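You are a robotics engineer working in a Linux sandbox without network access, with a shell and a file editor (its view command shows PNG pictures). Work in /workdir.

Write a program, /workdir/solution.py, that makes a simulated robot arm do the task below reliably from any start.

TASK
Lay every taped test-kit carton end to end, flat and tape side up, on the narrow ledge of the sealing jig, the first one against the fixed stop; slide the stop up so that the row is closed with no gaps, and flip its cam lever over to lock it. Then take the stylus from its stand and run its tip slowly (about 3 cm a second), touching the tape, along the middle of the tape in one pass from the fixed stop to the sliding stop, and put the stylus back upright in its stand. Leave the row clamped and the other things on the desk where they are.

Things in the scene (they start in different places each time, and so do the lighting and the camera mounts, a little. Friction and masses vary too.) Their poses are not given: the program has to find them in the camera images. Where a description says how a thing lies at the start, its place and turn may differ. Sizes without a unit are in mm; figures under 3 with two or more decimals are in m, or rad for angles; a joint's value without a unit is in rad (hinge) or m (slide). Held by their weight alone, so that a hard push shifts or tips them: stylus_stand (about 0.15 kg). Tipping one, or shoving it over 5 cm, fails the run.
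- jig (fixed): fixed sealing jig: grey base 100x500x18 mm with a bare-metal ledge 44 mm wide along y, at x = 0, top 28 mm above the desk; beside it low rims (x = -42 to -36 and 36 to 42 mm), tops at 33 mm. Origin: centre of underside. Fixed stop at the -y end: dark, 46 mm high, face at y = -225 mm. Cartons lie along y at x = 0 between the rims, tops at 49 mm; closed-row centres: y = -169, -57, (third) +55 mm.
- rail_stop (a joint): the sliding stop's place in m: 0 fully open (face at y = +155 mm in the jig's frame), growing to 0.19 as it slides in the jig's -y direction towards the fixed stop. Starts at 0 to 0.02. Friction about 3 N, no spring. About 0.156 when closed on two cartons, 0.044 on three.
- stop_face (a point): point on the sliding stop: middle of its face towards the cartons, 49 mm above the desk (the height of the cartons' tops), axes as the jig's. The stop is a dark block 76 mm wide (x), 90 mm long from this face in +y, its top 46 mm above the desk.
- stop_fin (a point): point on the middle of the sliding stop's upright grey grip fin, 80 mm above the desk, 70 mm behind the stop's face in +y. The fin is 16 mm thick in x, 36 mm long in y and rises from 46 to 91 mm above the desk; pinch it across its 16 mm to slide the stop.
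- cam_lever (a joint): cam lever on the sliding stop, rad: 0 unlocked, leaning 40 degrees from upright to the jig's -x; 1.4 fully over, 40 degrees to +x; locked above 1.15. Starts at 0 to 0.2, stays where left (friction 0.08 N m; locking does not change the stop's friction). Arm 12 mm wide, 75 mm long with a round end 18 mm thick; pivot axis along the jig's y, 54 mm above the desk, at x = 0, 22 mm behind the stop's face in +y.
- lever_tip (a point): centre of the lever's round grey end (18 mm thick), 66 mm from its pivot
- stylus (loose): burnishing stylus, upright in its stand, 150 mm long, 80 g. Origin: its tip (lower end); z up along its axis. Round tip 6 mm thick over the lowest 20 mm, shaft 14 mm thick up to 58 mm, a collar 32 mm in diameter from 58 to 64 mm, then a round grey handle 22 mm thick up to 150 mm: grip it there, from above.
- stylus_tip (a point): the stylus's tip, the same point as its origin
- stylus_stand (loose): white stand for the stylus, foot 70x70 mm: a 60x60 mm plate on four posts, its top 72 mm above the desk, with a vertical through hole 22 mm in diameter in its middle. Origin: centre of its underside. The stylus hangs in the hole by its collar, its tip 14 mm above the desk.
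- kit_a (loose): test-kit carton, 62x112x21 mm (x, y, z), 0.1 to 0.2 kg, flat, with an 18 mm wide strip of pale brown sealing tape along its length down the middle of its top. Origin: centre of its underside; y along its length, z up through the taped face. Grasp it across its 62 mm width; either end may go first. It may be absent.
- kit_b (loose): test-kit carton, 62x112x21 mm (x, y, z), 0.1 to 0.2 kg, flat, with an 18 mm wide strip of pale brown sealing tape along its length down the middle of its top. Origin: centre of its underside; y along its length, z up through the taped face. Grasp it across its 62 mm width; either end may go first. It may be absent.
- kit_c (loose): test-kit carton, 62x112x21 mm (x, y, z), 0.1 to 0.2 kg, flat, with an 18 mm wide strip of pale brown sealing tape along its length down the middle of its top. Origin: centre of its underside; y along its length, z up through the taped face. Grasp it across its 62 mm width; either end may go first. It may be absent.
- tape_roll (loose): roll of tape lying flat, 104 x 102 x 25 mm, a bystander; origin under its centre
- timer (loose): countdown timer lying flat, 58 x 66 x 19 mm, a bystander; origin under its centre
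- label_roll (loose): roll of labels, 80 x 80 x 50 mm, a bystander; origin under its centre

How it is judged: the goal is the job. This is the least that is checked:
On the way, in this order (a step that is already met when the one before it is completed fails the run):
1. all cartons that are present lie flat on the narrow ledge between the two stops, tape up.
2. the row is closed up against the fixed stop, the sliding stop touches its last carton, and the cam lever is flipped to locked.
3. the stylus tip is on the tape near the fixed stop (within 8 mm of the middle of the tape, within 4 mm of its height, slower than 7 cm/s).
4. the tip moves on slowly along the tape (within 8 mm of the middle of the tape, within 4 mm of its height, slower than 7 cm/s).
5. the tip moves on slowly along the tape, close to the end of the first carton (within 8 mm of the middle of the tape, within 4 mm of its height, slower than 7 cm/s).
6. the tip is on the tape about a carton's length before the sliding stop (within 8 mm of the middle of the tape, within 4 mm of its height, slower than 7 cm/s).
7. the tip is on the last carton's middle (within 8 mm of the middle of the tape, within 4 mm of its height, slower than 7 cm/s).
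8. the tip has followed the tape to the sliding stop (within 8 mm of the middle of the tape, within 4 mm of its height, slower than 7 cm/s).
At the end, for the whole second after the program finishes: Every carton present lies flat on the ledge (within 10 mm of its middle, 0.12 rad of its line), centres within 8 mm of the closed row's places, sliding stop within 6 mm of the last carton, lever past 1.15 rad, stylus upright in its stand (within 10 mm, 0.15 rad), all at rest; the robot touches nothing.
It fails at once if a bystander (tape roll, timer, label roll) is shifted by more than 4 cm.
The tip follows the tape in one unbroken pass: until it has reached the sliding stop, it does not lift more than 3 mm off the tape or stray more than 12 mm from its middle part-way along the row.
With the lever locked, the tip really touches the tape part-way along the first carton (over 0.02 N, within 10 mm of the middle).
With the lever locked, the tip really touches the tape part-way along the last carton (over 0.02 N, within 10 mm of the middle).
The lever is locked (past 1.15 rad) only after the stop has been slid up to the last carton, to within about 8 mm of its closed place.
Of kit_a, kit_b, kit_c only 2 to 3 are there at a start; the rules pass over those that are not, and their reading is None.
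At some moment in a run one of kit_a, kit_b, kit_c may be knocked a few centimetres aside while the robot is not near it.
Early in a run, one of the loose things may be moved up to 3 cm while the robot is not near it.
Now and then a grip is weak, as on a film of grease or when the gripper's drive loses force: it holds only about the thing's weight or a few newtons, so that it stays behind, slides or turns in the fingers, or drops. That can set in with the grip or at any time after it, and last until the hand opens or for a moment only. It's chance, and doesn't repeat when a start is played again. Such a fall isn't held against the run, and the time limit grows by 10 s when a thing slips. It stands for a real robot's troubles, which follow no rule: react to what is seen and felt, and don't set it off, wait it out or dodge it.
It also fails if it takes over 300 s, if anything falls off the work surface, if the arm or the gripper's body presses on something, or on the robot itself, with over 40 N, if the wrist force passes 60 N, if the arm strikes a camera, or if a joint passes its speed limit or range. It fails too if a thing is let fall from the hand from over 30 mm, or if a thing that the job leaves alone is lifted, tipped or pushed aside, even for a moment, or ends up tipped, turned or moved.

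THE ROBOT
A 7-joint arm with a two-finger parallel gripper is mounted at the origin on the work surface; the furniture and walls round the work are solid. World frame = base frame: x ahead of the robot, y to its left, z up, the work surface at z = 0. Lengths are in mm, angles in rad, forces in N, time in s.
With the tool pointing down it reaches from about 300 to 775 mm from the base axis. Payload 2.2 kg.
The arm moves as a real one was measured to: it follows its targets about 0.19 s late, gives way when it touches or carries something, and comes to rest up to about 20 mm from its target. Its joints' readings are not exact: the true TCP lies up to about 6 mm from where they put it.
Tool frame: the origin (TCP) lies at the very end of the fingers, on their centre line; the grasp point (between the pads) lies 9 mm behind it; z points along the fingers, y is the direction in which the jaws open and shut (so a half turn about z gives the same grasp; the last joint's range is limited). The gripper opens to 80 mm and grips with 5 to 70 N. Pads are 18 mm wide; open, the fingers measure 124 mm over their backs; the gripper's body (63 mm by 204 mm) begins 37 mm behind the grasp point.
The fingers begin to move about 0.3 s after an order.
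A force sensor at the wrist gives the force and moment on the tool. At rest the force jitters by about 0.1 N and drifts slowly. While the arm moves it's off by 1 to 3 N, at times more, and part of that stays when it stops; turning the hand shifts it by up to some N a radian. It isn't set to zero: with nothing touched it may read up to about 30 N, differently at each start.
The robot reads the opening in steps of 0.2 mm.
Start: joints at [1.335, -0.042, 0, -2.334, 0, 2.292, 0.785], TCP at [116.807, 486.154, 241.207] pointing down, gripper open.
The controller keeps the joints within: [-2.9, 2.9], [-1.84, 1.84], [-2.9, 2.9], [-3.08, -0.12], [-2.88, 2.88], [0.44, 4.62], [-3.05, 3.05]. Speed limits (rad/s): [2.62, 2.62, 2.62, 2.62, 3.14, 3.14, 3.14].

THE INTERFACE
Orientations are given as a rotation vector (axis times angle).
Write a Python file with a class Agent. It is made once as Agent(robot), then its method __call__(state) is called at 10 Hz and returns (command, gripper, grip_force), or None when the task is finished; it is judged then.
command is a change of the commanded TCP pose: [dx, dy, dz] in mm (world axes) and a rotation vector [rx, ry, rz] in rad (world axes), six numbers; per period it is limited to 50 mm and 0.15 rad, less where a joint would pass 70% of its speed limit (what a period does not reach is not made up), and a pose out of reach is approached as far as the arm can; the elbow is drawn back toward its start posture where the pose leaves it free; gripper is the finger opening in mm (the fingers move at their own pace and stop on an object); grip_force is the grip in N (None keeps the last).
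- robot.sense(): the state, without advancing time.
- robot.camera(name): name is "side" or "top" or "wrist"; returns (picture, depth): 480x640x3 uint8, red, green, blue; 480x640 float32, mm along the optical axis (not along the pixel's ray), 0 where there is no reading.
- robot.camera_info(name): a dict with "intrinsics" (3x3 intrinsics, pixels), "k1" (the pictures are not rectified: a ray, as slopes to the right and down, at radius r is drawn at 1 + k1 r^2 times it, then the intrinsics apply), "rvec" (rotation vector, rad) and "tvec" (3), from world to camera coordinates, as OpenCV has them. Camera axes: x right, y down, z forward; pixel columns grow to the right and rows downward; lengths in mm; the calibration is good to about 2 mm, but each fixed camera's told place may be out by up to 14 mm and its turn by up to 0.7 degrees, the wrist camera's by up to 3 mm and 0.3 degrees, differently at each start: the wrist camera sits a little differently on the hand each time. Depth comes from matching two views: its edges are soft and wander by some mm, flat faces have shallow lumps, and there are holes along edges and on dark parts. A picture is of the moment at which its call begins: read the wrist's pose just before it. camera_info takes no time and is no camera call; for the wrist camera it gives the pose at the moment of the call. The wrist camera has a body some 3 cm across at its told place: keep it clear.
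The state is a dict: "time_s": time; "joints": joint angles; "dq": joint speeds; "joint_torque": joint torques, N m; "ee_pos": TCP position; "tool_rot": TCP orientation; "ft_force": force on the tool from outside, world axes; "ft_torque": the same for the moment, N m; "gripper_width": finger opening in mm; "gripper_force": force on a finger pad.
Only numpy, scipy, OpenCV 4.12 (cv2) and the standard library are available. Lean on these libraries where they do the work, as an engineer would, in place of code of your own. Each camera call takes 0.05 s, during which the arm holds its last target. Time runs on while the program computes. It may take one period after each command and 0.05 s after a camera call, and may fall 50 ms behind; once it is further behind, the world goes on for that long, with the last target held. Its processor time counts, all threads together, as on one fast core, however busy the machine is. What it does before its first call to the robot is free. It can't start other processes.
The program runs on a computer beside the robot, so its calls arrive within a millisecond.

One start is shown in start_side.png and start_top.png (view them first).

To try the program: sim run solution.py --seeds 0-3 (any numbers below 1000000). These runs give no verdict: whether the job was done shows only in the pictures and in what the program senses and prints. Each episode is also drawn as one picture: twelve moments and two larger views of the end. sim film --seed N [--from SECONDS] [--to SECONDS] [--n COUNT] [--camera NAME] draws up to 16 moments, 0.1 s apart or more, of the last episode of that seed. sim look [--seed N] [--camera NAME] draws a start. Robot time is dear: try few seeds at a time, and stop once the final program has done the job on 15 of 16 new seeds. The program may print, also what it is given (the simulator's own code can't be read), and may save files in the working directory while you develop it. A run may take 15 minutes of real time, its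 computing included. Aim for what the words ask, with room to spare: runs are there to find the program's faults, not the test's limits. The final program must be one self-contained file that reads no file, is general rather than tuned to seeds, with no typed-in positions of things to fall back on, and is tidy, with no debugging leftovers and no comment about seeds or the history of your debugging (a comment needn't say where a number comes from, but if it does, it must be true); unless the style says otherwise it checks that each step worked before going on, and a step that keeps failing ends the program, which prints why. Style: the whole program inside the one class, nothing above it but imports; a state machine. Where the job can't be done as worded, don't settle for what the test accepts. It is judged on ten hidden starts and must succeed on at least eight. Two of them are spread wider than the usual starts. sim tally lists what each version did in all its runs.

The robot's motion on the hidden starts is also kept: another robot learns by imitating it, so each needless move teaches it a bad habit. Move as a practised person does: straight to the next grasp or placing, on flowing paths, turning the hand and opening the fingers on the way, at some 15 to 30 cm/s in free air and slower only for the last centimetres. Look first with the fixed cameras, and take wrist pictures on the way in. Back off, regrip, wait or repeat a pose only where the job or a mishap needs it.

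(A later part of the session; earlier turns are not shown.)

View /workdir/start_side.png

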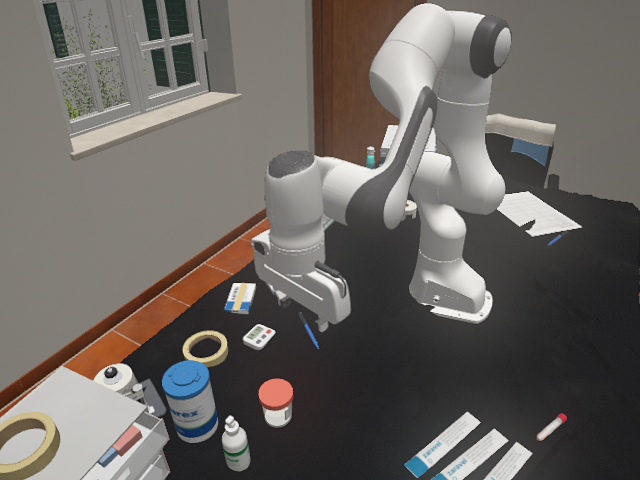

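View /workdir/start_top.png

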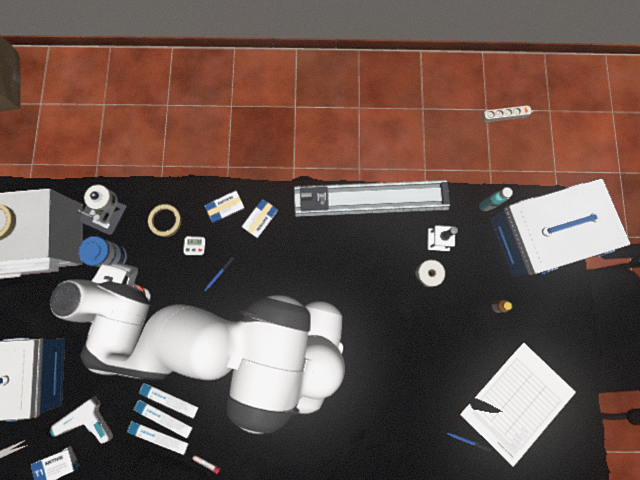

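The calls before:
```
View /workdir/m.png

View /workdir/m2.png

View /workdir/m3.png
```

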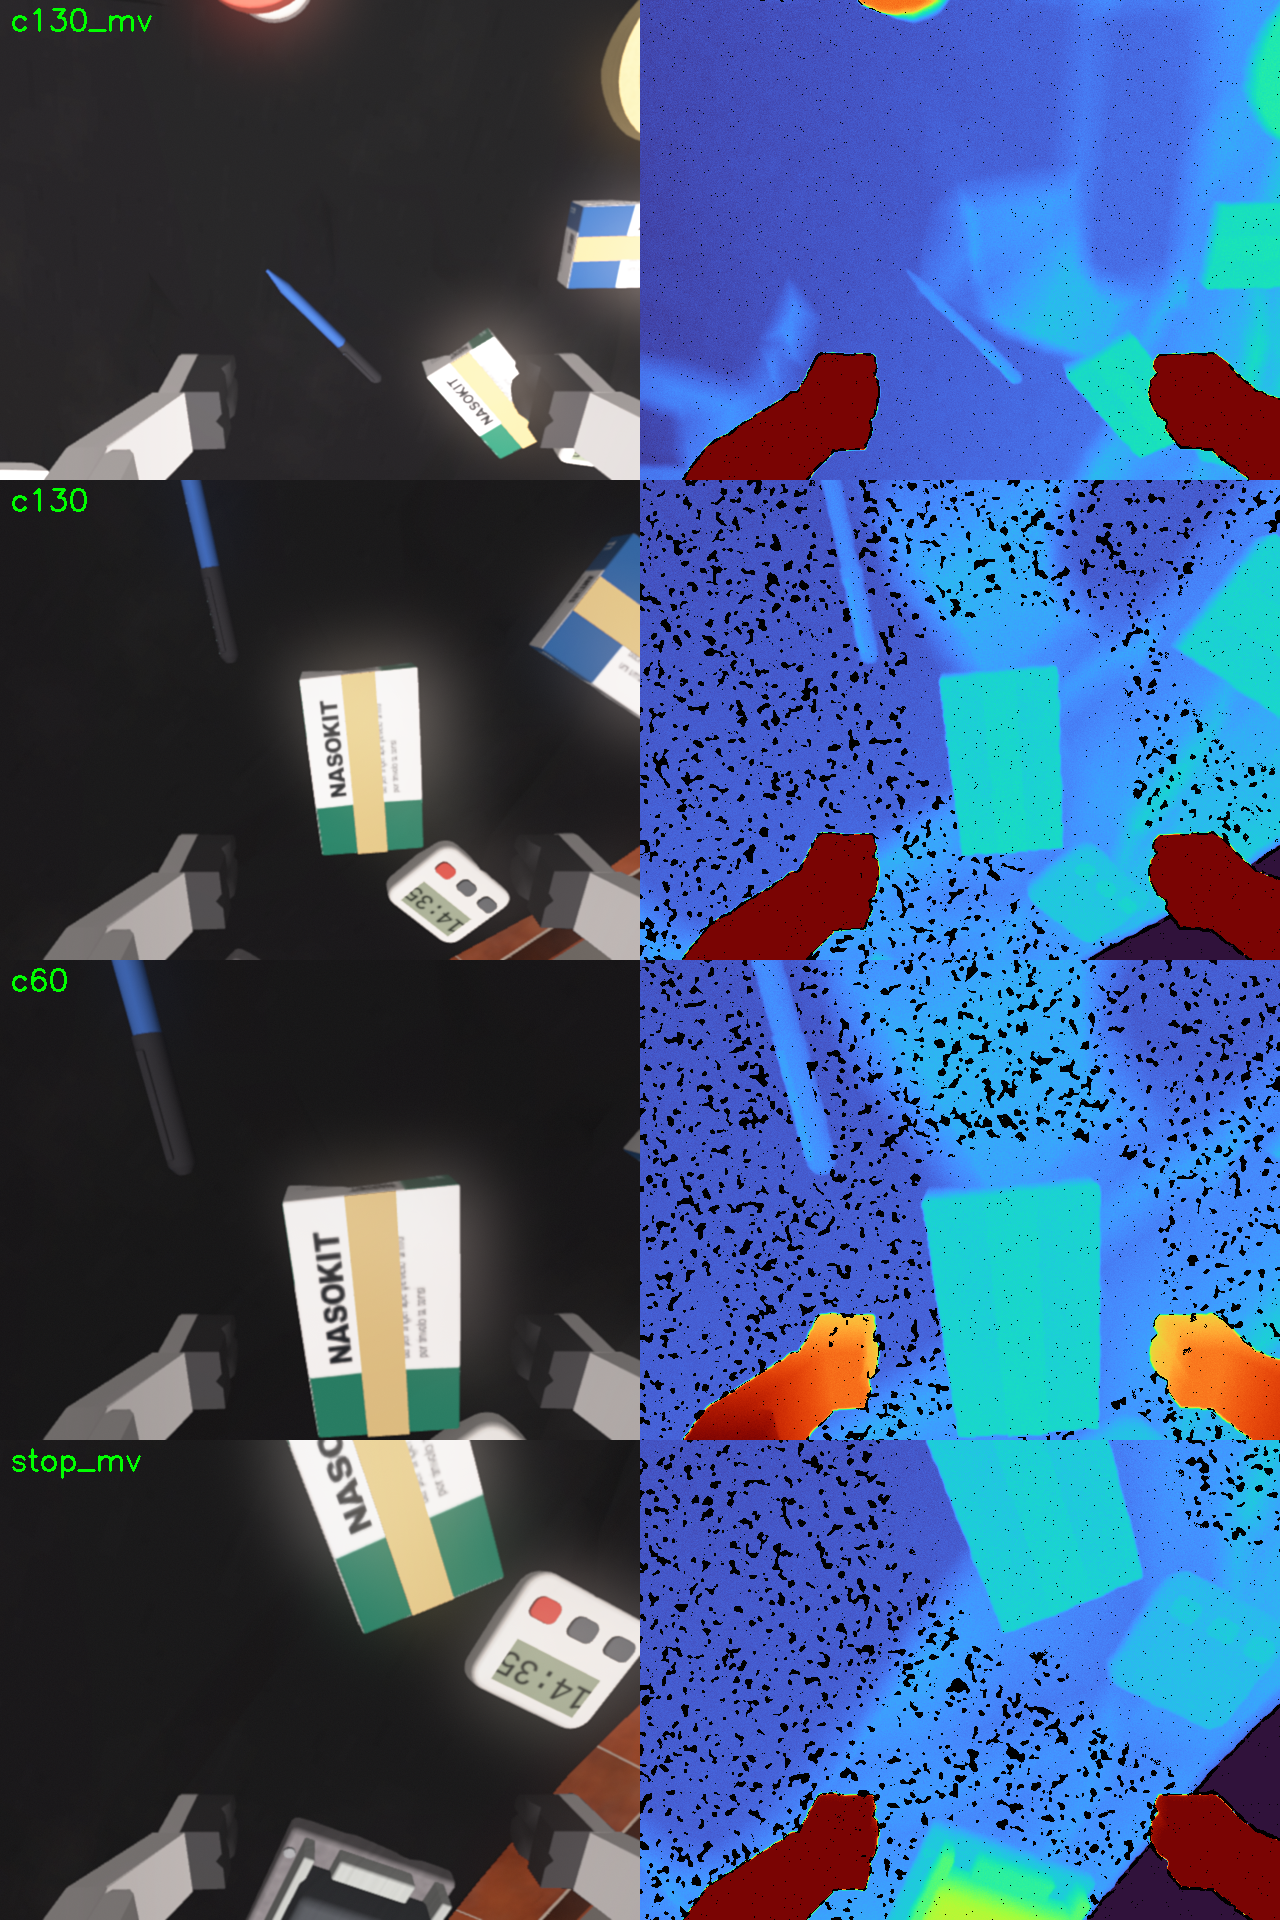

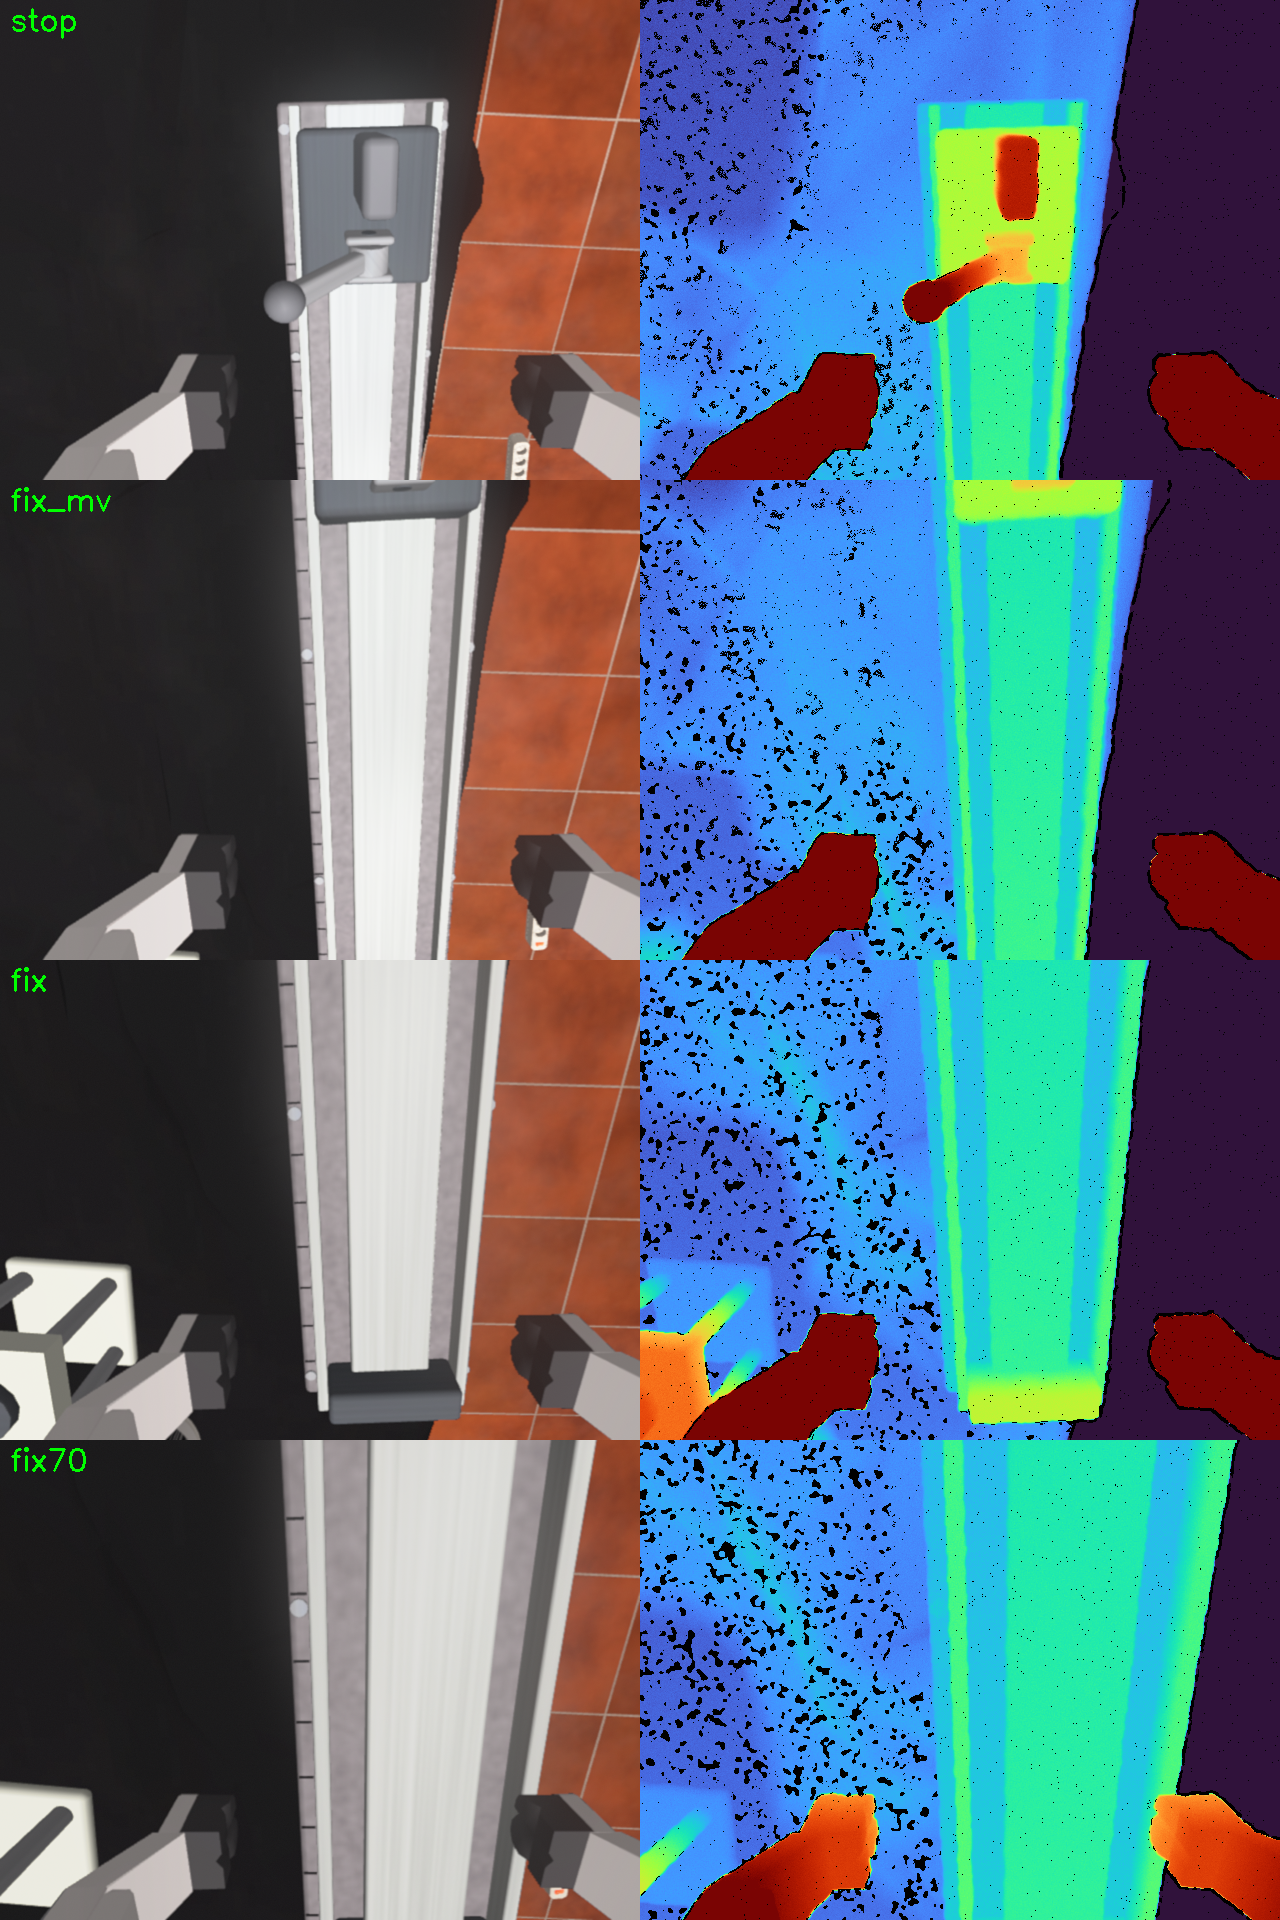

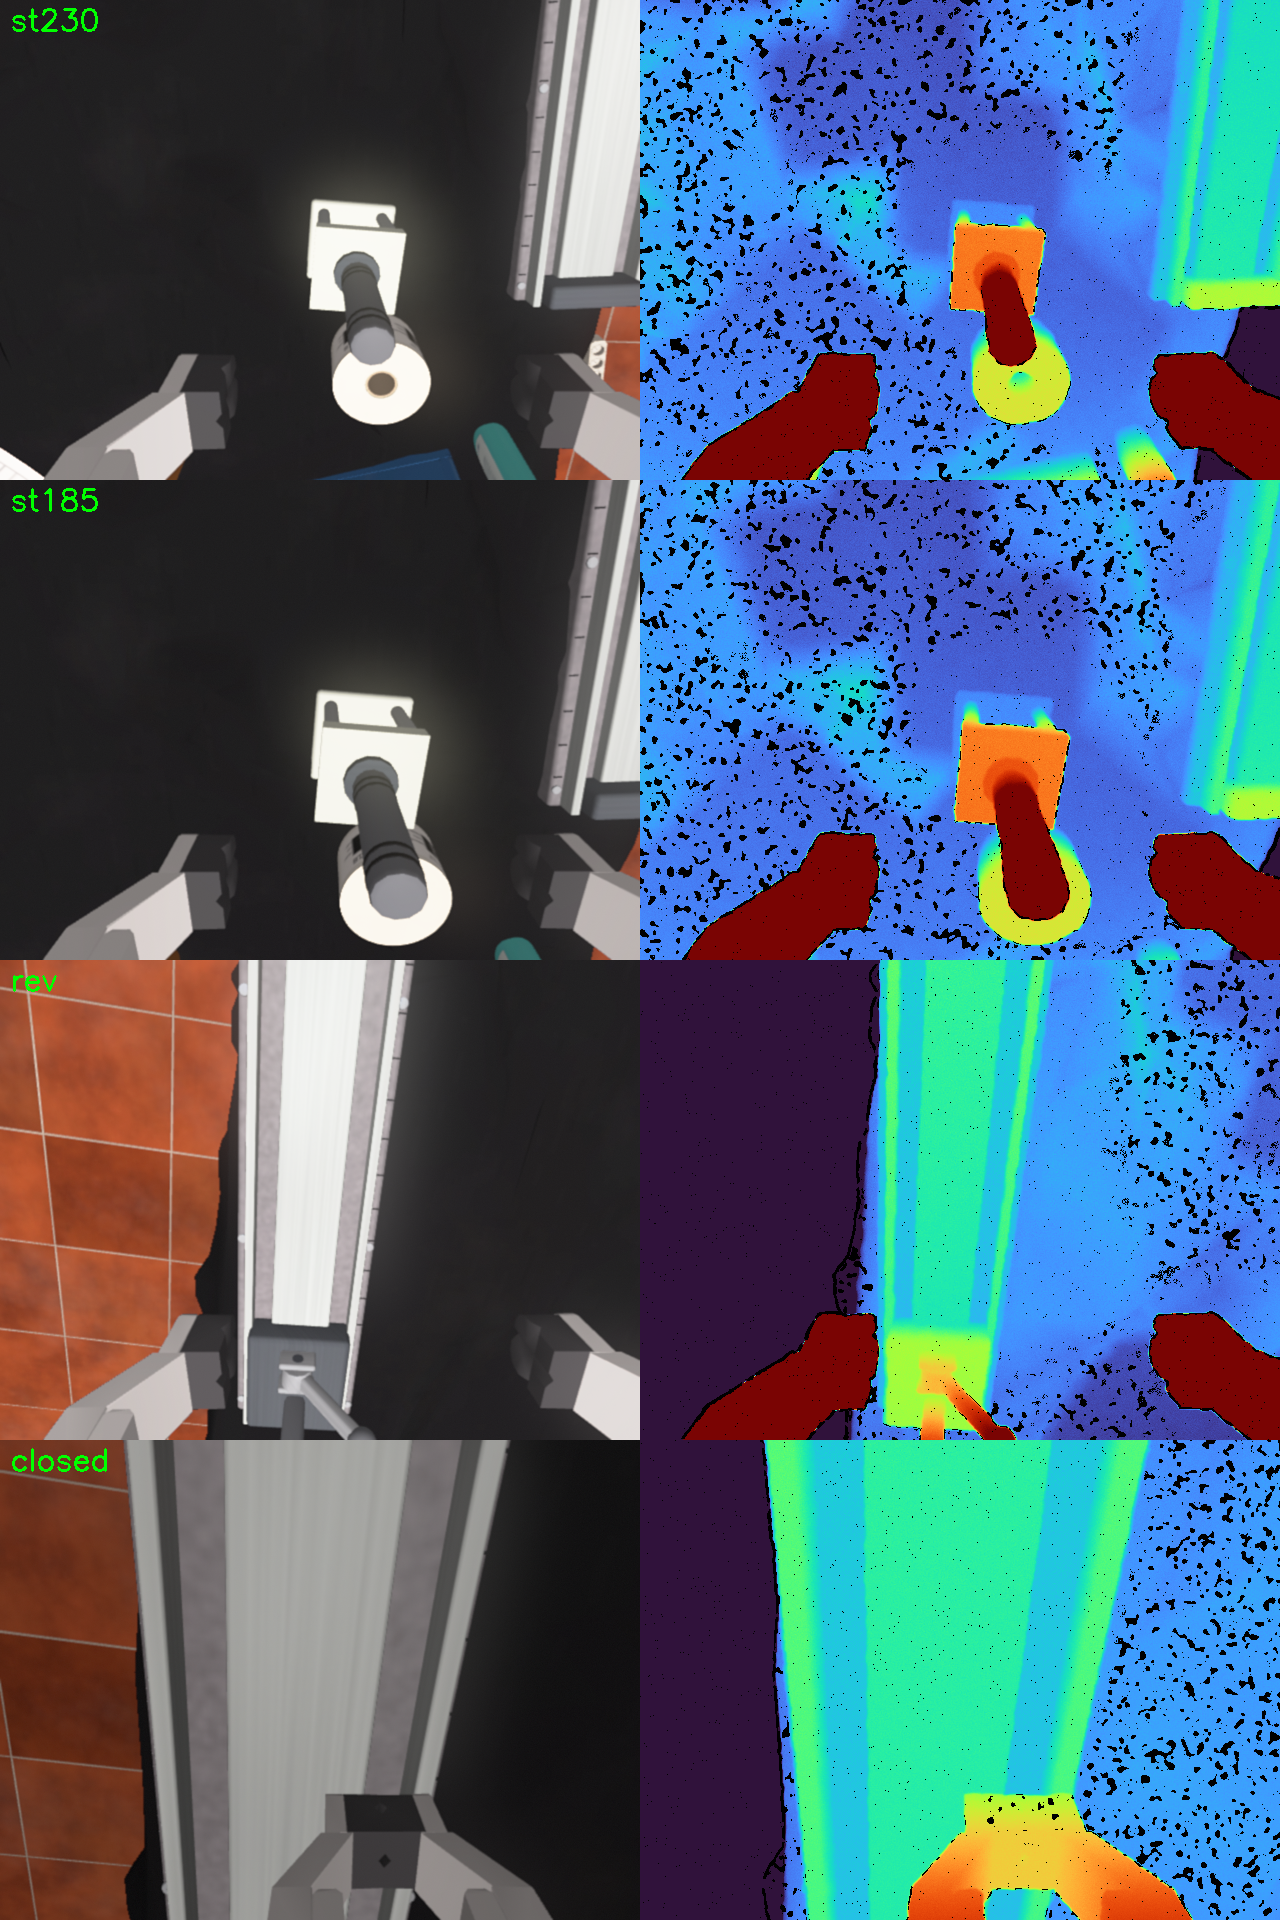

